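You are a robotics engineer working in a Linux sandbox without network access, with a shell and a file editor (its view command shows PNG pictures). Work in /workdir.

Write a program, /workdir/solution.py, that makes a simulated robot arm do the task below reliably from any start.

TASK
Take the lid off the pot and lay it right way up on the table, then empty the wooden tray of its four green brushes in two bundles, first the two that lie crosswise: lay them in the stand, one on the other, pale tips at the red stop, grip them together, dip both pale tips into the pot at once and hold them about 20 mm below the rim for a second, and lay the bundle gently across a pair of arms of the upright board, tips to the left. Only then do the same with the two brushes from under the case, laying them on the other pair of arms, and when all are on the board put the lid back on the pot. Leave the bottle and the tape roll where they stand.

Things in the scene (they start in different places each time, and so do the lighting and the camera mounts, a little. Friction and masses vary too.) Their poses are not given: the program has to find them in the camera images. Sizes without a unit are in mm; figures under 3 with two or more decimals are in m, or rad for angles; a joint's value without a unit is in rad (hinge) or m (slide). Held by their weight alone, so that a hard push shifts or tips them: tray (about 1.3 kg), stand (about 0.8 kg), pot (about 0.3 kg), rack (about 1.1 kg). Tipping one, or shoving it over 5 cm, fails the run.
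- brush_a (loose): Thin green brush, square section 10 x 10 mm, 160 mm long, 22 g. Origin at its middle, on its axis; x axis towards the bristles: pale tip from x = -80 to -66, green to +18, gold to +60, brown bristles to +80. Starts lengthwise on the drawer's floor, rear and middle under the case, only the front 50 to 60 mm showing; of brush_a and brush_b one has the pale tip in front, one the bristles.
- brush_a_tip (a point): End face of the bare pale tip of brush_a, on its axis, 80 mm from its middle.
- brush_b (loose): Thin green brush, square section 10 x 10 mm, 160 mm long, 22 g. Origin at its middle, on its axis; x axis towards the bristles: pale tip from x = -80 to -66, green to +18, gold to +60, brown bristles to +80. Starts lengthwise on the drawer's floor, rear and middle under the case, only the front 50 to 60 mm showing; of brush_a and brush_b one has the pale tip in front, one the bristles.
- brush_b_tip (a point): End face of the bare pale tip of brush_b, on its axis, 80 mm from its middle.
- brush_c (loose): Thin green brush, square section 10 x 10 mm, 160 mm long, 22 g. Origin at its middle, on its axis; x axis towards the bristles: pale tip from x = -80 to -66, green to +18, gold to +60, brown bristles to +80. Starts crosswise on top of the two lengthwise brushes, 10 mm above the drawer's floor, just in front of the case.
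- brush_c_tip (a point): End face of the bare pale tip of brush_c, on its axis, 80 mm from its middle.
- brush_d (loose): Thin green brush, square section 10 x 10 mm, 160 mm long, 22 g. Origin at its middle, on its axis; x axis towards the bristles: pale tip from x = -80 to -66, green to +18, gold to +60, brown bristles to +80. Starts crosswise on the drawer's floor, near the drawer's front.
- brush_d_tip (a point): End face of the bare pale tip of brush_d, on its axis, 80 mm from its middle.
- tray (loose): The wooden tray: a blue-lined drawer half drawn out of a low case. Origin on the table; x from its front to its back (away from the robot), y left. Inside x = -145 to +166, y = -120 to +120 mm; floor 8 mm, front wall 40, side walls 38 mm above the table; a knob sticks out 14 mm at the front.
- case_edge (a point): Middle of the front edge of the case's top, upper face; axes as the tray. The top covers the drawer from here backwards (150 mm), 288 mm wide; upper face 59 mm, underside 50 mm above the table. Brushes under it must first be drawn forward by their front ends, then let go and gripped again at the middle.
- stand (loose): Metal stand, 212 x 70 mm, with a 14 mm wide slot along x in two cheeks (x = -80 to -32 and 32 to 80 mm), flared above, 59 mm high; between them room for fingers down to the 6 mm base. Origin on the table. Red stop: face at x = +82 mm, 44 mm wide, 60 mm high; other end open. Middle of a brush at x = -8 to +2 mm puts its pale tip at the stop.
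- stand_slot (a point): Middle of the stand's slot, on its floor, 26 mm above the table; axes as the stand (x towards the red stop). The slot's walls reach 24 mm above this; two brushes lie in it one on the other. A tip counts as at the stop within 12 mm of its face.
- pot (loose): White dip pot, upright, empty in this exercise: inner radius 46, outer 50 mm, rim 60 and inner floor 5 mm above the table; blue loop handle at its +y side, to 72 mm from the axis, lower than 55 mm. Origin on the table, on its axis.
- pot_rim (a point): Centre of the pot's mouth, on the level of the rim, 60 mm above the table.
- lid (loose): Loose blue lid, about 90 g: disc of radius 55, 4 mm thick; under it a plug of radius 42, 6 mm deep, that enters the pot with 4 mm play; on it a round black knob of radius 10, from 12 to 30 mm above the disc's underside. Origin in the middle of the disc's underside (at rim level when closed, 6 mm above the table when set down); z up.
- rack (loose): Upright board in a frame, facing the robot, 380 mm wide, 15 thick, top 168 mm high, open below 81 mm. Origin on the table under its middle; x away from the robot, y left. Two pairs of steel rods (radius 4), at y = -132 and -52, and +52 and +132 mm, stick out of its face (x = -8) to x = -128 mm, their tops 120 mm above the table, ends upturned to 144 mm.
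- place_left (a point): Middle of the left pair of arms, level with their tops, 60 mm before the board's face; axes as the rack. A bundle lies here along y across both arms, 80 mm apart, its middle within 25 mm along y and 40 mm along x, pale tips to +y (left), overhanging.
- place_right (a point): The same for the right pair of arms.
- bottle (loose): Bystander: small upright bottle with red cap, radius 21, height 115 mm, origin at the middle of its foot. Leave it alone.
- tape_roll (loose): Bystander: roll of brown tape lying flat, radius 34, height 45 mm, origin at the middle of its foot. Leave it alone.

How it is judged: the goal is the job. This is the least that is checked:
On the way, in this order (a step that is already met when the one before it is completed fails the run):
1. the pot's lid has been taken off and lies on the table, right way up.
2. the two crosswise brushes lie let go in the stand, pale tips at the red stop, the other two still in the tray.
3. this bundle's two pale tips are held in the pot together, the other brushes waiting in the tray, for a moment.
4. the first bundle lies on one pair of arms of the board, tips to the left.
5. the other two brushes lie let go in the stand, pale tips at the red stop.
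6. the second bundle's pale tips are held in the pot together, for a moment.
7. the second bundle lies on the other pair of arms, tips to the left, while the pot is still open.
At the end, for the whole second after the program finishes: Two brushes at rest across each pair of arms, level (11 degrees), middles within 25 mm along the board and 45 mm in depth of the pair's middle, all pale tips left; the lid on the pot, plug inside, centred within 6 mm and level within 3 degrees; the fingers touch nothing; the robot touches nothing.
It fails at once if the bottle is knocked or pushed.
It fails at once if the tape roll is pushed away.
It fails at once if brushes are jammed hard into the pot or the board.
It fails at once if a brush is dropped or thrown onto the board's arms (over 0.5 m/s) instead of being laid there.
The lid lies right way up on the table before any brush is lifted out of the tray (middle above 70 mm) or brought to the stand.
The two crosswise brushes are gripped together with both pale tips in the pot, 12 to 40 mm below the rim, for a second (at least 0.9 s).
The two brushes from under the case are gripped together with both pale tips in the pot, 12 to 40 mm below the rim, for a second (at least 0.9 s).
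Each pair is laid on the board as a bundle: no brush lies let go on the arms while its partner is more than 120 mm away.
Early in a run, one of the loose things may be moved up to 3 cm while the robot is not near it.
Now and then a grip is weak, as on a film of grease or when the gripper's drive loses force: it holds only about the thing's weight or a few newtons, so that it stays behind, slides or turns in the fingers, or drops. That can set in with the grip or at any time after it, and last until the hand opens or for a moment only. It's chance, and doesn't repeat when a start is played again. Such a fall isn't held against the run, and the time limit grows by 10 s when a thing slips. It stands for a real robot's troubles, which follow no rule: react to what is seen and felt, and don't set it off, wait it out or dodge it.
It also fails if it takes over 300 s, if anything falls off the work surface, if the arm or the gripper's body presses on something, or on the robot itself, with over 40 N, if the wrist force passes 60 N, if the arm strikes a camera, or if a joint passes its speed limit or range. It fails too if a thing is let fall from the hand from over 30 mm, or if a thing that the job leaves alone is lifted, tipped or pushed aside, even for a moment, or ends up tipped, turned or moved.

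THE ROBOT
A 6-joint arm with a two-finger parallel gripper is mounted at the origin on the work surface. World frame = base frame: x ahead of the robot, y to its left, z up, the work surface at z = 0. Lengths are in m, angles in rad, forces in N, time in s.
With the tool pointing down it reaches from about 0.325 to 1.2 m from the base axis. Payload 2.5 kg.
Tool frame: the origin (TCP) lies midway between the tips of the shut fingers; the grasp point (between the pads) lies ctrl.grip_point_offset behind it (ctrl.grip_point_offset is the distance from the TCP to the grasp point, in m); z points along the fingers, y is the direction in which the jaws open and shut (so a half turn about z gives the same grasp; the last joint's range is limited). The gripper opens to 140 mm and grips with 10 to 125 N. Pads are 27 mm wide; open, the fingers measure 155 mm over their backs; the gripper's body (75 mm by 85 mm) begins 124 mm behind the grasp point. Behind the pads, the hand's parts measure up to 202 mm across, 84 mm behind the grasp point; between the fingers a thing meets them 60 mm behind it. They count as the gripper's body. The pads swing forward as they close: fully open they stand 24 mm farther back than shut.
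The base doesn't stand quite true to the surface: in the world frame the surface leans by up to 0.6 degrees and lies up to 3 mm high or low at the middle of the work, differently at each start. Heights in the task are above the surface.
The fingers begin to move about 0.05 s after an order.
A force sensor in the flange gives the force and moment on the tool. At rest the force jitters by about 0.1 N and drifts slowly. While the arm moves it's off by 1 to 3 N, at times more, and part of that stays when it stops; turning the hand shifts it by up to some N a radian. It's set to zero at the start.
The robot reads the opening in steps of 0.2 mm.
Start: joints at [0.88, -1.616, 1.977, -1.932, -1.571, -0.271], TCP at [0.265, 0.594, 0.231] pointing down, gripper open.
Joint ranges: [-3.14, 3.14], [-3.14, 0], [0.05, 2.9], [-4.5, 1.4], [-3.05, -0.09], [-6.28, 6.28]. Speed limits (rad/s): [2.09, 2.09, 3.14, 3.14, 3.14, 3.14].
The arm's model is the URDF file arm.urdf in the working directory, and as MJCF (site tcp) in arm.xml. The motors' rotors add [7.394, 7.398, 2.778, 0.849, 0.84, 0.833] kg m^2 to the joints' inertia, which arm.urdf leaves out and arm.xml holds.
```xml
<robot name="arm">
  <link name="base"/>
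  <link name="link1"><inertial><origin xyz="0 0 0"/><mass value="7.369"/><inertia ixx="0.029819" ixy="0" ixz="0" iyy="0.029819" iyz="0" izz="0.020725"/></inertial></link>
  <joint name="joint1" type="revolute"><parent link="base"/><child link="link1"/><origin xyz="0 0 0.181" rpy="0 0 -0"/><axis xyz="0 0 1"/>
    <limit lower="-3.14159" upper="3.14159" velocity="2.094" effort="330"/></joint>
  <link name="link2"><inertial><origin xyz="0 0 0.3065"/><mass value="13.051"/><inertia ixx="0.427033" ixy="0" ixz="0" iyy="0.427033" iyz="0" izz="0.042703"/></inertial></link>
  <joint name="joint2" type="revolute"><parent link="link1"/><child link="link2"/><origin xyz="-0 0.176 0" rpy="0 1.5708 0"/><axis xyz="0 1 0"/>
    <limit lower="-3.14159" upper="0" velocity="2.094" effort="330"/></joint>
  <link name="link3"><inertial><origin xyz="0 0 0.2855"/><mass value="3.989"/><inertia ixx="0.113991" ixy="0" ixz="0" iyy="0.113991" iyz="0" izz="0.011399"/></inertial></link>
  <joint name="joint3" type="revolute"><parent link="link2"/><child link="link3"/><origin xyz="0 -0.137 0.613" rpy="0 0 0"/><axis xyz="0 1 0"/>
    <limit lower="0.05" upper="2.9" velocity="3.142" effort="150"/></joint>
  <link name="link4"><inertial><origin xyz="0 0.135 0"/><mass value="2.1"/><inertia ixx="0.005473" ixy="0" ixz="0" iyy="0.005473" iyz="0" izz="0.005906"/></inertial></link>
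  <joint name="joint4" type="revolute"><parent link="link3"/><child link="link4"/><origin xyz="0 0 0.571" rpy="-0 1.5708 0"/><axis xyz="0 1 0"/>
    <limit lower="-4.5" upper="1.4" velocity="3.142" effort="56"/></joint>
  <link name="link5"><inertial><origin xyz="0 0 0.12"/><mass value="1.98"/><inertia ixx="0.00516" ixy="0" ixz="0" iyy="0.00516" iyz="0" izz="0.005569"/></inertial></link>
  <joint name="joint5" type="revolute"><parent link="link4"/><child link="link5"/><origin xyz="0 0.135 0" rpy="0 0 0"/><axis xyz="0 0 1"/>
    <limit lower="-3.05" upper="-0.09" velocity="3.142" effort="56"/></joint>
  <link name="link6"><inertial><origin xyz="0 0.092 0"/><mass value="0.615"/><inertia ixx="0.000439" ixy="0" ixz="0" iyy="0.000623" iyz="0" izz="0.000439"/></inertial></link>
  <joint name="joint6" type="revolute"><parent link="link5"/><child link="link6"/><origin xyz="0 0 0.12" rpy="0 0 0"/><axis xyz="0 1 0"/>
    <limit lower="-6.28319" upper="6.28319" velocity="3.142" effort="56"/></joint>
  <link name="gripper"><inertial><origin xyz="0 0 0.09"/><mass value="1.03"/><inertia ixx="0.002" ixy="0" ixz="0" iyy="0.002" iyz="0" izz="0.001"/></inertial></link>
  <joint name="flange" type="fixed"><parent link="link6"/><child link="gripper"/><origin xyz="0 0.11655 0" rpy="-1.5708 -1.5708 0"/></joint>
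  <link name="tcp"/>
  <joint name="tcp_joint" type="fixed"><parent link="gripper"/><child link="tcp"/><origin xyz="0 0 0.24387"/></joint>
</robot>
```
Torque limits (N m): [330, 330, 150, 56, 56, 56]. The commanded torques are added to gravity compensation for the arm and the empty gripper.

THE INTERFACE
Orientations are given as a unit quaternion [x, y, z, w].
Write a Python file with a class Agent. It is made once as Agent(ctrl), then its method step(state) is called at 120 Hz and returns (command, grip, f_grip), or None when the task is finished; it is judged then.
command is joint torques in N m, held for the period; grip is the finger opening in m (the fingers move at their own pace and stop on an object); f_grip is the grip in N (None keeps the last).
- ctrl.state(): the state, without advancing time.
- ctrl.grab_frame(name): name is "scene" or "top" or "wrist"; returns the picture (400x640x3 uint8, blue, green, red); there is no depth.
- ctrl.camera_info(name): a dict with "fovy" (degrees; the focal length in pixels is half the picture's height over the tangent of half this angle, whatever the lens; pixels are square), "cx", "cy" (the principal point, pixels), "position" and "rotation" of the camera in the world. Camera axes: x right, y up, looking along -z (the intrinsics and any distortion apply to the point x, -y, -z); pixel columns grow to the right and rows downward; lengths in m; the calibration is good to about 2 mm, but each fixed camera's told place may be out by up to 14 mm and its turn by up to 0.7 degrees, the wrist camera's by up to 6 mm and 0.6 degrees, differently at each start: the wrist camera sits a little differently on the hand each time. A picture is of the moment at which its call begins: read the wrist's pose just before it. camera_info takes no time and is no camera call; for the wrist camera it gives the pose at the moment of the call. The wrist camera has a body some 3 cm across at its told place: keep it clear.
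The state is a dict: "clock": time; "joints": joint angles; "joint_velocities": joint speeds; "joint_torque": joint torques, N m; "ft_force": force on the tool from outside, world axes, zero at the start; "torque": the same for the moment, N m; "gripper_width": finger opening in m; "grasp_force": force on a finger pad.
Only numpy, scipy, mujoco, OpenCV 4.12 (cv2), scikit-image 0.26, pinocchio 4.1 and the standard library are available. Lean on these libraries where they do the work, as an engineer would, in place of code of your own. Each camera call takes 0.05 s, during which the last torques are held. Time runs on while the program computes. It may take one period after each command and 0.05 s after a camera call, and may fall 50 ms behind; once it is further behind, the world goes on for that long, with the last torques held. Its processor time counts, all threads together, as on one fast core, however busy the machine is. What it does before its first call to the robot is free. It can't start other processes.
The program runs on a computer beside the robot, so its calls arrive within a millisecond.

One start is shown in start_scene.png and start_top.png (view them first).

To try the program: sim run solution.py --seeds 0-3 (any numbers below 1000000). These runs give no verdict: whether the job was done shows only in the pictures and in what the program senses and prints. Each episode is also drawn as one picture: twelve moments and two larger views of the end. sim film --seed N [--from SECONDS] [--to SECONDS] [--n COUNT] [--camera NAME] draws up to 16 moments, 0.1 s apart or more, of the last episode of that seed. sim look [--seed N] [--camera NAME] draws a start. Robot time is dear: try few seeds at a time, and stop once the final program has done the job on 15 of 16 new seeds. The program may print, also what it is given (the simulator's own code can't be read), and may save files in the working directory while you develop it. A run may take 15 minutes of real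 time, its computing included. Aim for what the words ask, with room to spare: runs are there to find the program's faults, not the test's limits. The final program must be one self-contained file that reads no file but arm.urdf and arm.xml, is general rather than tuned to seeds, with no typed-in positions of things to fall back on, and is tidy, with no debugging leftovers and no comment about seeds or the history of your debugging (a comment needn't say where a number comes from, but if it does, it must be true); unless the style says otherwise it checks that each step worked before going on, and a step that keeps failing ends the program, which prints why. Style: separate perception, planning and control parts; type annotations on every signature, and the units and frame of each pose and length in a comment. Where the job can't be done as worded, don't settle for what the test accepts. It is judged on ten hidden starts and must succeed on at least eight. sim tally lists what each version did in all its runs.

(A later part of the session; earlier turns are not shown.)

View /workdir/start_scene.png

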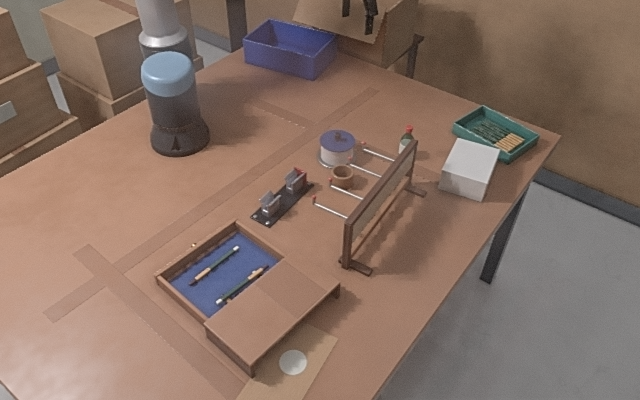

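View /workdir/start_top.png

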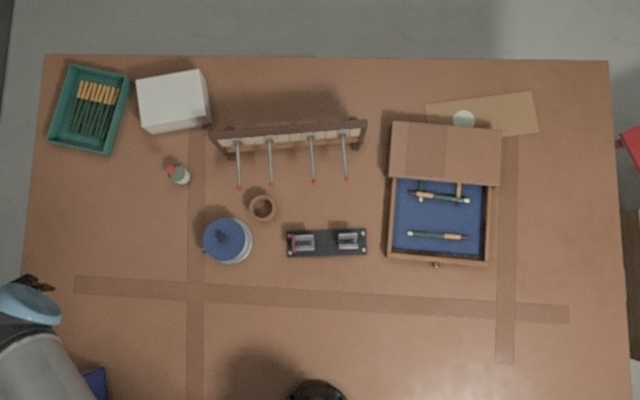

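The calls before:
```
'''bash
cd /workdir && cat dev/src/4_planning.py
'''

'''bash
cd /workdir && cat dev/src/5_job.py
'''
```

```text
# ======================================================================================
# Planning
# ======================================================================================

HOME_YAW = np.pi / 2  # rad; the hand's yaw stays within half a turn of this
CARRY_HEIGHT = 0.095  # m; with the TCP this high a brush passes over tray, stand and pot
CLEAR_HEIGHT = 0.19  # m; with the TCP this high the hand passes over everything
BRUSH_OPENING, LID_OPENING = 0.024, 0.045  # m
TIP_LIFT = 0.002  # m that the fingertips stay above a single brush's underside
HALF_HEIGHT = {"brush": BRUSH_SIDE / 2, "bundle": BRUSH_SIDE, "lid": LID_PLUG}  # m from a load's origin to its foot
DIP_PITCH, DIP_DEPTH = np.radians(48), 0.021  # rad, m below the rim


@dataclass
class Grasp:
    """How to take a brush."""
    hand: Array  # hand pose
    opening: float  # m
    load: Load
    way_out: list[Array]  # hand poses that carry it clear of its surroundings


def unwound(hand: Array) -> Array:
    """The same hand pose with its yaw in the range the wrist works in."""
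    return np.r_[hand[:3], wrap(hand[3], HOME_YAW), hand[4:]]


def at_height(pose: Array, height: float) -> Array:
    """The pose moved up or down to this height (m)."""
    return np.r_[pose[:2], height, pose[3:]]


def backed_off(hand: Array, distance: float) -> Array:
    """The hand pose `distance` (m) back along the fingers."""
    return np.r_[outward(hand, [0, 0, distance]), hand[3:]]


def between(corners: Sequence[Array]) -> Array:
    """Hand poses about 8 mm or 0.1 rad apart along straight legs between the poses `corners`."""
    return np.vstack([np.linspace(a, b, 2 + int(max(np.linalg.norm((b - a)[:3]) / 0.008, np.abs(b - a)[3:].max() / 0.1)))
                      for a, b in itertools.pairwise(corners)])


def viewpoint(camera: Array, eye: Array, yaw: float = HOME_YAW, pitch: float = 0.0) -> Array:
    """The hand pose with these angles (rad) that puts the camera, at `camera` (m) on the hand, at the point `eye`."""
    return make_pose(eye - axes(make_pose([0, 0, 0], yaw, pitch)) @ camera, yaw, pitch)


def view_pair(camera: Array, point: Array) -> list[Array]:
    """Hand poses for a steep and a slanting view of a point (m); `camera` (m) is on the hand."""
    height = max(CLEAR_HEIGHT, point[2] + 0.11) + camera[2]
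    slant = -0.13 if np.hypot(point[0] - 0.13, point[1] - 0.06) > 0.42 else 0.14  # m; from the robot's side if in reach
    hands = [viewpoint(camera, np.array([point[0] + dx, point[1] + dy, height]))
             for dx, dy in ((-0.1 * slant, -0.018), (slant, 0.045))]
    for hand in hands:
        hand[:2] *= max(1.0, 0.36 / np.linalg.norm(hand[:2]))
    return hands


def search_places(scene: Scene) -> list[Array]:
    """Points (m) whose views cover the table from the tray to beyond the pot and the stand, nearest the pot first."""
    right, left = scene["tray"][1] - 0.1, max(scene["pot"][1], scene["stand"][1]) + 0.2
    middle = (scene["pot"][0] + outward(scene["rack"], [ARM_PLACE, 0, 0])[0]) / 2
    points = [np.array([middle + dx, y, 0.0]) for dx in (-0.13, 0.1) for y in np.linspace(right, left, 6)]
    return sorted(points, key=lambda point: np.linalg.norm(point - scene["pot"][:3]))


def route(scene: Scene, start: Array, goal: Array, opening: float, load: Load | None) -> list[Array]:
    """Corners of the lowest roomy way between two hand poses: up, across and down."""
    for height in np.arange(CARRY_HEIGHT, 0.25, 0.015):
        across = [at_height(pose, max(height, pose[2])) for pose in (start, goal)]
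        if scene.clearance(between(across), opening, load) >= scene.FAR:
            break
    corners = [start, *across, goal]
    return [b for a, b in itertools.pairwise(corners) if np.abs(b - a).max() > 1e-3] or [goal]


def free_spot(scene: Scene, spots: Array, near: Array, load: Load) -> Array:
    """Of the points `spots` on the table, the one nearest the point `near` with room all round for the load."""
    shifts = np.array([[0.02, 0.02], [0.02, -0.02], [-0.02, 0.02], [-0.02, -0.02]])
    for spot in spots[np.argsort(np.linalg.norm(spots[:, :2] - near[:2], axis=1))]:
        hands = [make_pose([*(spot[:2] + shift), z], HOME_YAW) for shift in shifts for z in (0.047, 0.11)]
        low = [at_height(hand, 0.02) for hand in hands[::2]]
        if scene.clearance(hands, LID_OPENING, load) > 0.025 and scene.clearance(low, None, load) > 0.004:
            return spot
    raise Failure("there is no free place on the table")


def seated(scene: Scene, brush: Array) -> bool:
    """Whether the brush at this pose lies in the slot with its pale tip at the stop."""
    gap = STOP_FACE - inward(scene["stand"], outward(brush, [-BRUSH_HALF, 0, 0]))[0]
    return in_slot(scene, brush) and layer(scene, brush) is not None and -0.003 < gap < 0.009


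def on_arms(scene: Scene, brush: Array, pair_y: float) -> bool:
    """Whether the brush at this pose lies as it should across the pair of arms at `pair_y` (m, rack frame)."""
    x, y, z, yaw, pitch, _ = relative(scene["rack"], brush)
    return bool(abs(x - ARM_PLACE) < 0.04 and abs(y - pair_y) < 0.022 and 0 < z - ARM_TOP < 0.022
                and abs(wrap(yaw + np.pi / 2)) < 0.3 and abs(pitch) < 0.14)


def ways_out(hand: Array) -> Iterable[list[Array]]:
    """Ways to lift a gripped brush: straight up, or first sideways from under something."""
    yield [at_height(hand, max(CARRY_HEIGHT, hand[2] + 0.045))]
    for distance, rise, angle in itertools.product((0.04, 0.09, 0.14), (0.006, 0.05), np.arange(8) * np.pi / 4):
        aside = hand + make_pose([distance * np.cos(angle), distance * np.sin(angle), rise])
        yield [hand + rise * UP, aside, at_height(aside, CLEAR_HEIGHT)]


def grips(scene: Scene, brush: Array, offsets: Iterable[float]) -> Iterable[tuple[Array, float, Load]]:
    """Hand poses, openings (m) and loads that fit round the brush at this pose, at `offsets` (m) along it."""
    leans = sorted(itertools.product((0.0, 0.25, -0.25), repeat=2), key=np.linalg.norm)
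    for (pitch, roll), offset, opening in itertools.product(leans, offsets, (BRUSH_OPENING, 0.016)):
        tips = [-offset, 0, TIP_LIFT - BRUSH_SIDE / 2 + 0.013 * abs(pitch) + 0.012 * abs(roll)]
        hand = unwound(compose(compose(brush, FLIP), make_pose(tips, 0.0, pitch, roll)))
        above = backed_off(hand, 0.06)
        if (scene.clearance([hand], opening) > 0.001 and scene.clearance(
                between([at_height(above, max(above[2], CLEAR_HEIGHT)), above, hand]), opening) > 0.001):
            yield hand, opening, Load("brush", relative(make_pose(tips, 0.0, pitch), FLIP))


def plan_grasp(scene: Scene, brush: Array) -> Grasp | None:
    """A grasp on the brush at this pose, as near its middle as the surroundings allow."""
    offsets = sorted(np.arange(-0.072, 0.073, 0.008), key=abs)
    for hand, opening, load in itertools.islice(grips(scene, brush, offsets), 3):
        resting = min(0.0, scene.clearance([hand], None, load))
        for way in ways_out(hand):
            if scene.clearance(between([hand + 0.002 * UP, *way]), BRUSH_SIDE, load) > resting - 0.0005:
                return Grasp(hand, opening, load, way)
    return None


def plan_draw(scene: Scene, brush: Array) -> Grasp | None:
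    """A grasp on the front end of a brush under the case, and the pull that brings all of it out."""
    forward = -axes(scene["tray"])[:, 0]
    sign = np.sign(axes(brush)[:, 0] @ forward)
    pull = make_pose(forward * (depth_under_case(scene, brush) + 0.009))
    for hand, opening, load in grips(scene, brush, sign * np.array([0.064, 0.072, 0.054, 0.04])):
        return Grasp(hand, opening, load, [hand + pull])
    return None


def plan_nudge(scene: Scene, brush: Array) -> tuple[Array, Array] | None:
    """For a brush with no room beside it: a hand pose with shut fingertips on it, and a drag (m) that frees it."""
    options = []
    for side, offset in itertools.product((1, -1), (0.0, 0.03, -0.03, 0.06, -0.06)):
        hand = unwound(compose(compose(brush, FLIP), make_pose([offset, side * 0.005, BRUSH_SIDE / 2])))
        drag, load = side * 0.022 * axes(hand)[:, 1], Load("brush", relative(hand, brush + 0.003 * UP))
        if scene.clearance(between([at_height(hand, CLEAR_HEIGHT), hand, hand + make_pose(drag)]), 0.0) > 0.0005:
            room = scene.clearance(between([hand + make_pose(drag / 2), hand + make_pose(drag * 1.3)]), None, load)
            options.append((round(room, 3) - 0.01 * abs(offset), hand, drag))
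    return max(options, key=lambda option: option[0])[1:] if options else None


def plan_dip(scene: Scene, load: Load) -> Array:
    """The hand pose that holds the bundle's tips in the pot, from the side with most room."""
    options = []
    for turn in (0.0, 0.3, -0.3, 0.6, -0.6):
        heading = make_pose(scene["pot"][:3], HOME_YAW + turn)
        tips = compose(heading, make_pose([0.011, 0, POT_RIM - DIP_DEPTH], pitch=DIP_PITCH))
        hand = unwound(hand_for(compose(compose(tips, FLIP), make_pose([BRUSH_HALF, 0, 0])), load.pose))
        room = scene.clearance(between([hand + 0.06 * UP, hand]), BRUSH_SIDE, load)
        options.append((min(room, 0.015) - 0.001 * abs(turn), hand))
    room, hand = max(options, key=lambda option: option[0])
    if room < 0.003:
        raise Setback("there is no room to dip the bundle")
    return hand


def plan_hang(scene: Scene, load: Load, pair_y: float, shifts: Iterable[float] = (0.0, 0.012, -0.012)) -> Array:
    """The hand pose that lays the load across the arms at `pair_y`, at the roomiest of `shifts` (m, rack frame)."""
    options = []
    for shift in shifts:
        place = make_pose([ARM_PLACE + shift, pair_y, ARM_TOP + HALF_HEIGHT[load.kind]], -np.pi / 2)
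        hand = unwound(hand_for(compose(scene["rack"], place), load.pose))
        options.append((min(scene.clearance([hand], BRUSH_OPENING), 0.01) - 0.01 * abs(shift), hand))
    return max(options, key=lambda option: option[0])[1]
```

```text
# ======================================================================================
# The job
# ======================================================================================

BRUSH_MASS = 0.022  # kg
LEAST_QUALITY = {"tray": 0.25, "stand": 0.3, "lid": 0.35, "pot": 0.25, "rack": 0.4, "bottle": 0.45, "tape": 0.3}
TRIES = 6


class Job:
    """The task, step by step; every step is checked and retried from a fresh look."""

    def __init__(self, ctrl: Any, arm: Arm) -> None:
        self.ctrl, self.arm = ctrl, arm
        self.camera = inward(arm.pose, ctrl.camera_info("wrist")["position"])  # m, in the hand pose's frame
        self.correction = np.zeros(6)  # the true wrist camera's pose in the told one's frame
        self.scene = Scene(self.camera)
        self.spots = np.zeros((0, 3))  # points (m) of bare table within easy reach
        self.load: Load | None = None
        self.leads: list[Array] = []  # points (m) near which something was dropped or set aside
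        self.pairs: list[float] = []  # y (m, rack frame) of the pairs of arms, in the order of use
        self.hung = 0  # bundles on the board
        self.dipped = False  # whether the present bundle has been dipped

    def run(self) -> Steps:
        """Do the whole job."""
        yield from self.locate_roughly()
        yield from self.persist("calibrate the wrist camera", self.calibrate_camera)
        yield from self.persist("take the lid off", self.take_lid_off)
        pot_y = inward(self.scene["rack"], self.scene["pot"][:3])[1]
        self.pairs = sorted(PAIR_Y, key=lambda y: -abs(y - pot_y))  # so no bundle is carried over the other
        while self.hung < 2:
            yield from self.persist("dip a bundle and lay it on the board", self.process_bundle)
            self.hung, self.dipped, self.leads = self.hung + 1, False, []
        yield from self.persist("put the lid back", self.put_lid_back)
        yield from self.arm.wait(0.2)

    def persist(self, what: str, action: Callable[[], Steps], tries: int = TRIES) -> Steps:
        """Run an action until it gets through without a Setback."""
        for _ in range(tries):
            try:
                return (yield from action())
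            except Setback as setback:
                print(f"{self.arm.state['clock']:.1f} s: trying to {what}: {setback}")
                yield from self.clear_hand()
        raise Failure(f"could not {what} in {tries} tries")

    def clear_hand(self) -> Steps:
        """After a Setback, set down whatever is still held and bring the hand up."""
        arm = self.arm
        for _ in range(3):
            try:
                if self.load and not arm.lost_grip():
                    return (yield from self.set_aside())
                if self.load:
                    self.leads.append(arm.pose[:3] * [1, 1, 0])
                return (yield from self.let_go())
            except Setback as setback:
                print(f"{arm.state['clock']:.1f} s: while clearing the hand: {setback}")
        raise Failure("could not free the hand")

    # ---- looking

    def shoot(self) -> Steps:
        """A view from the wrist camera, with the fingers masked."""
        arm = self.arm
        yield from arm.steady()
        info, hand = self.ctrl.camera_info("wrist"), arm.hand_pose(self.ctrl.state()["joints"])
        view = make_view(self.ctrl.grab_frame("wrist"), info, arm.table)
        view.adjust(self.correction)
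        view.cover(hand, finger_boxes(arm.width), opaque=True)
        return view

    def look(self, point: Array, *names: str) -> Steps:
        """Two views of a point (m); the named things and any bystander in view are located anew."""
        hands, views = view_pair(self.camera, point), []
        for hand in sorted(hands, key=lambda hand: np.linalg.norm((hand - self.arm.pose)[:3])):
            yield from self.travel(hand, pace=1.2)
            views.append((yield from self.shoot()))
        for name in names:
            if not self.locate(name, views):
                raise Setback(f"the {name} is not to be seen")
        for name in ("bottle", "tape"):
            top = outward(self.scene[name], OUTLINES[name][0, :3] * [0, 0, 1])
            if showing := [view for view in views if view.shows(top)]:
                self.locate(name, showing)
        yield from self.arm.steady()
        return views

    def locate(self, name: str, views: Sequence[View], reach: float = 0.045) -> bool:
        """Find a thing within `reach` (m) of where it was last seen. Returns whether that worked."""
        turn = 0.15 if name in ("tray", "stand", "rack") else 0.0
        pose, quality = fit_outline(name, views, self.scene[name], np.array([reach, reach, 0, turn, 0, 0]))
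        if quality < LEAST_QUALITY[name]:
            return False
        if name == "pot":
            pose = fit_handle(views, pose)
        self.scene[name] = pose
        return True

    def locate_roughly(self) -> Steps:
        """Find every thing, and the bare parts of the table, in the overhead camera's picture."""
        yield from self.arm.steady()
        view = make_view(self.ctrl.grab_frame("top"), self.ctrl.camera_info("top"), self.arm.table)
        ahead, region = [0.58, 0.0], [0.26, 0.5]  # middle and half size (m) of the area before the robot
        for name, height, yaw, turn in (("rack", 0, 0, 0.35), ("tray", 0, 0, 0.35), ("stand", 0, HOME_YAW, 0.5),
                                        ("lid", POT_RIM, 0, 0), ("bottle", 0, 0, 0), ("tape", 0, 0, 0)):
            yield from self.arm.steady()
            self.scene[name], _ = fit_outline(name, [view], make_pose([*ahead, height], yaw), np.r_[region, 0, turn, 0, 0])
        self.scene["pot"] = at_height(self.scene["lid"], 0.0)
        spots = np.array([[radius * np.cos(angle), radius * np.sin(angle), 0.0]
                          for radius in np.arange(0.39, 0.62, 0.025) for angle in np.arange(-1.2, 1.2, 0.06)])
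        self.spots = spots[is_bare(view, spots, 0.085)]

    def calibrate_camera(self) -> Steps:
        """Correct the wrist camera's mount from the rack's red balls, and find the table's plane."""
        arm, scene = self.arm, self.scene
        self.correction, arm.opening, views = np.zeros(6), FULL_OPENING, []
        for yaw, pitch, aside in ((1.2, 0.0, 0.0), (2.2, -0.35, 0.03), (3.1, 0.4, -0.05), (3.1, 0.0, 0.07),
                                  (1.6, 0.25, -0.06), (0.2, 0.0, -0.05), (0.5, -0.25, 0.06)):
            target = outward(scene["rack"], ROD_ENDS.mean(axis=0))
            eye = outward(make_pose(target, yaw, pitch), [0.02, aside, 0.33 - 0.08 * min(pitch, 0)])
            yield from arm.move(viewpoint(self.camera, eye, yaw, pitch))
            views.append((yield from self.shoot()))
            if len(views) == 1 and not self.locate("rack", views, 0.07):
                raise Setback("the rack is not to be seen")
        fit = calibrate(views, scene["rack"])
        if fit is None:
            raise Setback("the views of the rack disagree")
        self.correction, rack = fit
        scene["rack"] = make_pose([*rack[:2], 0.0], rack[3])
        for view in views:
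            view.adjust(self.correction)
        for name, reach in (("bottle", 0.07), ("tape", 0.25), ("stand", 0.07), ("lid", 0.07), ("tray", 0.07)):
            yield from arm.steady()
            self.locate(name, views, reach)
        scene["pot"] = at_height(scene["lid"], 0.0)
        yield from self.level_table(outward(rack, ROD_ENDS).mean(axis=0) - [0, 0, ROD_ENDS[0, 2]])

    def level_table(self, far: Array) -> Steps:
        """Set the table frame from the point `far` (m) on the surface and two touched with the fingertips."""
        arm, scene = self.arm, self.scene
        points, spots = [far], self.spots[self.spots[:, 0] < far[0] - 0.2]
        arm.opening = 0.0
        for side in (-0.42, 0.15):
            spot = free_spot(scene, spots, far + [-0.3, side, 0], Load("lid", np.zeros(6)))
            yield from self.travel(make_pose([*spot[:2], far[2] + 0.008], HOME_YAW))
            if not (yield from arm.creep(-0.016 * UP[:3], 1.5 * TOUCH_SPEED)):
                raise Setback("the fingertips did not find the table")
            points.append(arm.pose[:3])
            yield from arm.move(arm.pose + 0.02 * UP)
        x, y, z = np.transpose(points)
        slope_x, slope_y, height = np.linalg.lstsq(np.c_[x, y, np.ones(3)], z)[0]
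        if np.hypot(slope_x, slope_y) > 0.02:
            raise Setback("the table's measured lean is not believable")
        arm.set_table(compose(arm.table, make_pose([0, 0, height], 0.0, -slope_x, slope_y)))

    def see_brushes(self, point: Array, *names: str) -> Steps:
        """Poses of the brushes around a point (m), highest first; the named things are located anew."""
        views = yield from self.look(point, *names)
        brushes = find_brushes(views, self.scene, point, 0.2)
        yield from self.arm.steady()
        return brushes

    # ---- handling

    def travel(self, goal: Array, pace: float = 1.0) -> Steps:
        """Move the hand to a pose by a clear route."""
        arm = self.arm
        yield from arm.move(*route(self.scene, arm.pose, goal, max(arm.width, arm.opening), self.load), pace=pace)

    def take(self, hand: Array, opening: float, load: Load, width: float) -> Steps:
        """Come down along the fingers to a hand pose and grip a thing that is `width` (m) wide."""
        arm = self.arm
        arm.opening = opening
        above = backed_off(hand, 0.06)
        yield from arm.move(*route(self.scene, arm.pose, above, opening, None), backed_off(hand, 0.010))
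        if (yield from arm.creep(hand[:3] - arm.pose[:3], CREEP_SPEED)):
            if np.linalg.norm(hand[:3] - arm.pose[:3]) > 0.003:
                raise Setback("the fingertips landed on something")
            yield from arm.move(backed_off(arm.pose, 0.001))
        yield from arm.grip(width - 0.005, width + 0.004)
        self.load = load

    def put_down(self, hand: Array, slack: float) -> Steps:
        """Lower the load towards a hand pose, the last `slack` (m) by touch, and let go of it."""
        arm = self.arm
        yield from arm.move(hand + slack * UP)
        yield from arm.approach(hand[:3], min(0.003, hand[2] - 0.001))
        yield from self.let_go()

    def let_go(self) -> Steps:
        """Open the fingers a little and back away."""
        arm = self.arm
        self.load = None
        yield from arm.set_opening(min(arm.width + 0.012, FULL_OPENING))
        yield from arm.move(backed_off(arm.pose, 0.04))
        arm.opening = BRUSH_OPENING

    def set_aside(self) -> Steps:
        """Lay the load on a free place on the table."""
        arm, load = self.arm, self.load
        spots = np.array([spot for spot in self.spots if all(np.linalg.norm(spot - lead) > 0.13 for lead in self.leads)])
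        spot = free_spot(self.scene, spots, arm.pose, Load(load.kind, make_pose([0, 0, 0], load.pose[3])))
        target = make_pose([*spot[:2], HALF_HEIGHT[load.kind]], HOME_YAW + load.pose[3])
        hand = unwound(hand_for(target, load.pose))
        hand[2] = max(hand[2], 0.002)
        yield from arm.move(at_height(arm.pose, max(arm.pose[2], CARRY_HEIGHT)))
        yield from self.travel(hand + 0.07 * UP)
        self.leads.append(spot)
        yield from self.put_down(hand, 0.02)

    def check_brushes_held(self) -> Steps:
        """Check by sight that the load still lies in the fingers as it should. Returns the view."""
        view = yield from self.shoot()
        load = self.load
        expected = compose(load.pose, make_pose([0, 0, HALF_HEIGHT[load.kind] - BRUSH_SIDE / 2]))
        seen, quality = find_held_brush(view, self.arm.pose, expected)
        slide, _, _, _, turn, _ = relative(expected, seen)
        if self.arm.lost_grip() or quality < 0.25:
            raise Setback("no brush shows between the fingers")
        turned = abs(turn) > 0.25
        load.pose = compose(load.pose, make_pose([slide, 0, 0], pitch=turn * turned))
        if abs(slide) > 0.008 or turned:
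            raise Setback(f"it slid {slide * 1000:.0f} mm and turned {np.degrees(turn):.0f} degrees in the fingers")
        view.cover(compose(self.arm.pose, load.pose), SOLIDS[load.kind], opaque=True)
        return view

    # ---- the lid

    def find_lid(self) -> Steps:
        """Locate the lid, wherever and however it lies. Returns the views of it."""
        scene = self.scene
        for point in [*reversed(self.leads), scene["lid"][:3], *search_places(scene)[:6]]:
            for _ in range(2):
                views = yield from self.look(point)
                guess = make_pose([*point[:2], 0.035])
                lid, quality = fit_outline("lid", views, guess, np.array([0.12, 0.1, 0.035, 0, 0, 0]))
                if quality < 0.7 * LEAST_QUALITY["lid"]:
                    break
                if np.linalg.norm(lid[:2] - point[:2]) < 0.05:
                    lid, quality = fit_outline("lid", views, lid, np.array([0.003, 0.003, 0.005, 0, 0.3, 0.3]))
                    if quality < LEAST_QUALITY["lid"]:
                        break
                    scene["lid"], self.leads = lid, []
                    return views
                point = lid[:3]
        raise Setback("the lid is not to be seen")

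    def lid_rests_at(self, height: float) -> bool:
        """Whether the lid was last seen level with its underside at this height (m)."""
        lid = self.scene["lid"]
        return bool(abs(lid[2] - height) < 0.004 and np.hypot(lid[4], lid[5]) < 0.12)

    def lid_is_down(self) -> bool:
        """Whether the lid was last seen flat on the table and clear of everything else."""
        raised = make_pose([*self.scene["lid"][:2], LID_PLUG + 0.003])
        return self.lid_rests_at(LID_PLUG) and self.scene.clearance([raised], None, Load("lid", np.zeros(6))) > 0.002

    def lid_is_shut(self) -> bool:
        """Whether the lid was last seen seated in the pot."""
        return self.lid_rests_at(POT_RIM) and np.linalg.norm((self.scene["lid"] - self.scene["pot"])[:2]) < 0.0035

    def lift_lid(self) -> Steps:
        """Grip the lid by its knob and raise it."""
        lid = self.scene["lid"]
        for height in (LID_PLUG, POT_RIM):
            if self.lid_rests_at(height):
                lid = make_pose([*lid[:2], height])
        hand = compose(lid, make_pose([0, 0, 0.009], HOME_YAW))
        yield from self.take(hand, LID_OPENING, Load("lid", relative(hand, lid)), KNOB_WIDTH)
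        yield from self.arm.move(hand + 0.035 * UP)

    def lay_lid_down(self) -> Steps:
        """See to it that the lid, just located, lies on the table."""
        if not self.lid_is_down():
            yield from self.lift_lid()
            yield from self.set_aside()
            yield from self.find_lid()
            if not self.lid_is_down():
                raise Setback("the lid does not lie flat on the table")

    def take_lid_off(self) -> Steps:
        """Move the lid from the pot to the table."""
        scene = self.scene
        views = yield from self.find_lid()
        if self.lid_rests_at(POT_RIM) and np.linalg.norm((scene["lid"] - scene["pot"])[:2]) < 0.045:
            scene["pot"] = fit_handle(views, make_pose([*scene["lid"][:2], 0.0]))
        yield from self.lay_lid_down()

    def put_lid_back(self) -> Steps:
        """Seat the lid in the pot."""
        scene = self.scene
        yield from self.find_lid()
        if self.lid_is_shut():
            return
        yield from self.lay_lid_down()
        yield from self.look(scene["pot"][:3], "pot")
        yield from self.lift_lid()
        hand = unwound(hand_for(at_height(scene["pot"], POT_RIM), self.load.pose))
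        yield from self.travel(hand + 0.035 * UP)
        yield from self.put_down(hand, 0.02)
        self.leads.append(scene["pot"][:3])
        yield from self.find_lid()
        if not self.lid_is_shut():
            raise Setback("the lid is not seated in the pot")

    # ---- the brushes

    def is_due(self, brush: Array) -> bool:
        """Whether the brush at this pose is one of the present pair that has yet to go into the stand."""
        scene = self.scene
        waiting = self.hung == 0 and depth_under_case(scene, brush) > 0.05
        x, y, z = inward(scene["rack"], brush[:3])
        finished = z > 0.1 and any(abs(y - pair_y) < 0.07 for pair_y in self.pairs[:self.hung])
        foreign = x > 0.06 and y > 0  # behind the board, where the spare brushes are kept
        return not (waiting or finished or foreign or seated(scene, brush))

    def note_strays(self, brushes: Iterable[Array]) -> None:
        """Remember where these brushes lie if they are due and outside the drawer; the first is sought first."""
        for brush in reversed([b for b in brushes if self.is_due(b) and not in_tray(self.scene, b)]):
            self.leads = [lead for lead in self.leads if np.linalg.norm((lead - brush[:3])[:2]) > 0.05] + [brush[:3]]

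    def next_brush(self) -> Steps:
        """Find a brush that is due: by the leads, then in the drawer, then anywhere. Returns its pose."""
        scene = self.scene
        drawer = outward(scene["tray"], [(TRAY_FRONT + CASE_EDGE) / 2, 0, 0])
        places = [drawer, *search_places(scene)]
        for _ in range(len(places) + 2 * TRIES):
            if not (self.leads or places):
                break
            point = self.leads.pop() if self.leads else places.pop(0)
            if in_tray(scene, make_pose(point)):
                point = drawer
            brushes = yield from self.see_brushes(point, *(["tray"] if point is drawer else []))
            due = sorted(filter(self.is_due, brushes), key=lambda brush: depth_under_case(scene, brush) > 0)
            for brush in due:
                if in_tray(scene, brush) if point is drawer else np.linalg.norm((brush[:3] - point)[:2]) < 0.06:
                    scene.brushes = [other for other in brushes if other is not brush]
                    self.note_strays(scene.brushes)
                    return brush
            self.note_strays(due)
            if any(in_tray(scene, brush) for brush in due):
                self.leads.append(drawer)
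        raise Failure("a brush is nowhere to be seen")

    def pick(self, grasp: Grasp) -> Steps:
        """Take a brush and lift it clear."""
        yield from self.take(grasp.hand, grasp.opening, grasp.load, BRUSH_SIDE)
        yield from self.arm.move(*grasp.way_out)
        self.scene.brushes = []

    def draw_out(self, brush: Array) -> Steps:
        """Pull the brush at this pose from under the case by its front end, and let go of it."""
        grasp = plan_draw(self.scene, brush)
        if grasp is None:
            raise Setback("there is no room to grip the brush's front end")
        yield from self.arm.steady()
        yield from self.take(grasp.hand, grasp.opening, grasp.load, BRUSH_SIDE)
        self.load = None
        yield from self.arm.move(*grasp.way_out, pace=0.7)
        yield from self.let_go()

    def nudge(self, brush: Array) -> Steps:
        """Drag the brush at this pose away from what lies against it, with the fingertips on top of it."""
        arm, plan = self.arm, plan_nudge(self.scene, brush)
        if plan is None:
            raise Setback("the brush lies where the fingers can't get at it")
        hand, drag = plan
        yield from arm.set_opening(0.0)
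        yield from self.travel(hand + 0.008 * UP)
        if (yield from arm.approach(hand[:3], 0.005)):
            yield from arm.creep(drag - 0.0005 * UP[:3], CREEP_SPEED, BUMP_FORCE)
        yield from self.let_go()

    def add_brush(self, stacked: int) -> Steps:
        """Bring the next brush to the stand, which holds `stacked` brushes, or one move nearer to it."""
        arm, scene = self.arm, self.scene
        for _ in range(TRIES):
            brush = yield from self.next_brush()
            if depth_under_case(scene, brush) > 0:
                yield from self.draw_out(brush)
                continue
            grasp = plan_grasp(scene, brush)
            yield from arm.steady()
            leads = self.leads
            self.note_strays([brush])
            if grasp is None:
                yield from self.nudge(brush)
                continue
            yield from self.pick(grasp)
            self.leads = leads
            square = abs(grasp.load.pose[0]) < 0.01 and abs(grasp.load.pose[4]) < 0.01 and arm.width < 0.0105
            from_stand = (np.abs(inward(scene["stand"], brush[:3])[:2]) < [0.11, 0.03]).all()
            if square and not from_stand:
                return (yield from self.lay_in_stand(stacked))
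            yield from self.set_aside()
        raise Setback("the brush does not come free")

    def lay_in_stand(self, stacked: int) -> Steps:
        """Lay the held brush in the slot on top of `stacked` others, its pale tip 4 mm from the stop."""
        place = make_pose([STOP_FACE - 0.004 - BRUSH_HALF, 0, SLOT_FLOOR + (stacked + 0.5) * BRUSH_SIDE], np.pi)

        def hand() -> Array:
            """The hand pose for what is now known of the stand and the load."""
            return unwound(hand_for(compose(self.scene["stand"], place), self.load.pose))

        yield from self.travel(at_height(hand(), CARRY_HEIGHT))
        view, before = (yield from self.check_brushes_held()), self.scene["stand"]
        if self.locate("stand", [view]) and np.linalg.norm((self.scene["stand"] - before)[:2]) < 0.003:
            self.scene["stand"] = before  # it has not been moved, and the two views placed it better
        yield from self.arm.move(at_height(hand(), 0.07))
        yield from self.put_down(hand(), 0.008 if stacked else 0.013)

    def fill_stand(self) -> Steps:
        """See to it that two brushes lie in the stand. Returns the upper one's pose."""
        scene = self.scene
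        for _ in range(4):
            brushes = yield from self.see_brushes(scene["stand"][:3], "stand")
            stack = [brush for brush in brushes if seated(scene, brush)]
            stacked = layer(scene, stack[0]) + 1 if stack else 0
            if stacked == 2:
                self.leads = []
                return stack[0]
            self.note_strays(brushes)
            yield from self.add_brush(stacked)
        raise Setback("the brushes do not stay in the stand")

    def beside(self, partner: Array) -> Array:
        """The hand pose that lays the held brush on the arms next to the one at the pose `partner`."""
        x = inward(self.scene["rack"], partner[:3])[0] - ARM_PLACE
        shift = np.clip(x - 0.028 if x > -0.004 else x + 0.028, -0.032, 0.024)
        return plan_hang(self.scene, self.load, self.pairs[self.hung], [shift])

    def settle_bundle(self) -> Steps:
        """Whether the present bundle lies on its arms; if both fell on them, one that is askew is laid straight."""
        scene, pair_y = self.scene, self.pairs[self.hung]
        for _ in range(4):
            brushes = yield from self.see_brushes(outward(scene["rack"], [ARM_PLACE, pair_y, ARM_TOP]), "rack")
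            good = [brush for brush in brushes if on_arms(scene, brush, pair_y)]
            askew = [b for b in brushes if b[2] > 0.1 and self.is_due(b) and not on_arms(scene, b, pair_y)]
            if len(good) >= 2:
                return True
            if len(good + askew) < 2:
                break
            scene.brushes = [brush for brush in brushes if brush is not askew[0]]
            grasp = plan_grasp(scene, askew[0])
            if grasp is None:
                break
            yield from self.pick(grasp)
            hand = self.beside((good + askew[1:])[0])
            yield from self.travel(hand + 0.05 * UP)
            yield from self.put_down(hand, 0.018)
        self.note_strays(brushes)
        return False

    def both_held(self) -> Steps:
        """Whether the load weighs as much as two brushes."""
        mass = yield from self.arm.weigh()
        if self.arm.lost_grip():
            raise Setback("it slipped out of the fingers")
        return mass > 1.45 * BRUSH_MASS

    def check_bundle(self) -> Steps:
        """Check by weight and by sight that both brushes are still held as they were."""
        if not (yield from self.both_held()):
            self.leads.append(self.arm.pose[:3] * [1, 1, 0])
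            raise Setback("one brush of the bundle has slipped out")
        yield from self.check_brushes_held()

    def dip_bundle(self) -> Steps:
        """Hold the bundle's tips in the pot; the check down there takes 1.25 s."""
        arm = self.arm
        yield from self.travel(plan_dip(self.scene, self.load) + 0.05 * UP)
        yield from self.check_bundle()
        dip = plan_dip(self.scene, self.load)
        yield from arm.move(dip, pace=0.7)
        yield from self.check_bundle()
        self.dipped = True
        yield from arm.move(dip + 0.05 * UP)

    def place_beside_partner(self) -> Steps:
        """With one brush left in the hand above the arms: the hand pose to lay it by the one that fell on them."""
        arm, scene, pair_y = self.arm, self.scene, self.pairs[self.hung]
        self.load = Load("brush", compose(self.load.pose, make_pose([0, 0, BRUSH_SIDE / 2])))
        self.leads += [scene["pot"][:3], arm.pose[:3] * [1, 1, 0]]
        for shift in (-0.025, 0.02):
            yield from arm.move(plan_hang(scene, self.load, pair_y, [shift]) + 0.04 * UP)
            view = yield from self.shoot()
            view.cover(compose(arm.pose, self.load.pose), SOLIDS["bundle"], opaque=True)
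            for partner in find_brushes([view], scene, arm.pose[:3], 0.12):
                if on_arms(scene, partner, pair_y):
                    return self.beside(partner)
        raise Setback("one brush of the bundle has slipped out")

    def hang_bundle(self) -> Steps:
        """Lay the bundle across its pair of arms."""
        arm, pair_y = self.arm, self.pairs[self.hung]
        yield from self.travel(plan_hang(self.scene, self.load, pair_y) + 0.055 * UP)
        yield from self.check_brushes_held()
        hand = plan_hang(self.scene, self.load, pair_y)
        yield from arm.move(hand + 0.018 * UP)
        if not (yield from self.both_held()):
            hand = yield from self.place_beside_partner()
            yield from arm.move(hand + 0.04 * UP)
        yield from self.put_down(hand, 0.018)
        if not (yield from self.settle_bundle()):
            raise Setback("the bundle does not lie properly on the arms")

    def process_bundle(self) -> Steps:
        """Bundle the present pair of brushes, dip it and lay it on the board."""
        scene = self.scene
        if self.dipped and (yield from self.settle_bundle()):
            return
        self.dipped = False
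        top = yield from self.persist("lay two brushes in the stand", self.fill_stand)
        yield from self.look(outward(scene["rack"], [ARM_PLACE - 0.03, 0, ARM_TOP]), "rack")
        yield from self.look(scene["pot"][:3], "pot")
        overhang = 0.004  # m that the fingertips reach below the bundle
        hand = compose(scene["stand"], make_pose([inward(scene["stand"], top[:3])[0], 0, SLOT_FLOOR - overhang]))
        load = Load("bundle", make_pose([0, 0, BRUSH_SIDE + overhang], np.pi))
        yield from self.take(unwound(hand), BRUSH_OPENING, load, BRUSH_SIDE)
        yield from self.arm.move(at_height(self.arm.pose, CARRY_HEIGHT))
        yield from self.check_bundle()
        yield from self.dip_bundle()
        yield from self.hang_bundle()


class Agent:
    """Runs the job one control period at a time."""

    def __init__(self, ctrl: Any) -> None:
        self.arm = Arm(ctrl)
        self.steps = Job(ctrl, self.arm).run()

    def step(self, state: dict[str, Any]) -> tuple[Array, float, float] | None:
        """Joint torques (N m), finger opening (m) and grip force (N), or None when the program is over."""
        self.arm.state = state
        try:
            next(self.steps)
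        except StopIteration:
            return None
        except Failure as failure:
            print(f"giving up: {failure}")
            return None
        return self.arm.torque(), self.arm.opening, GRIP_FORCE
```

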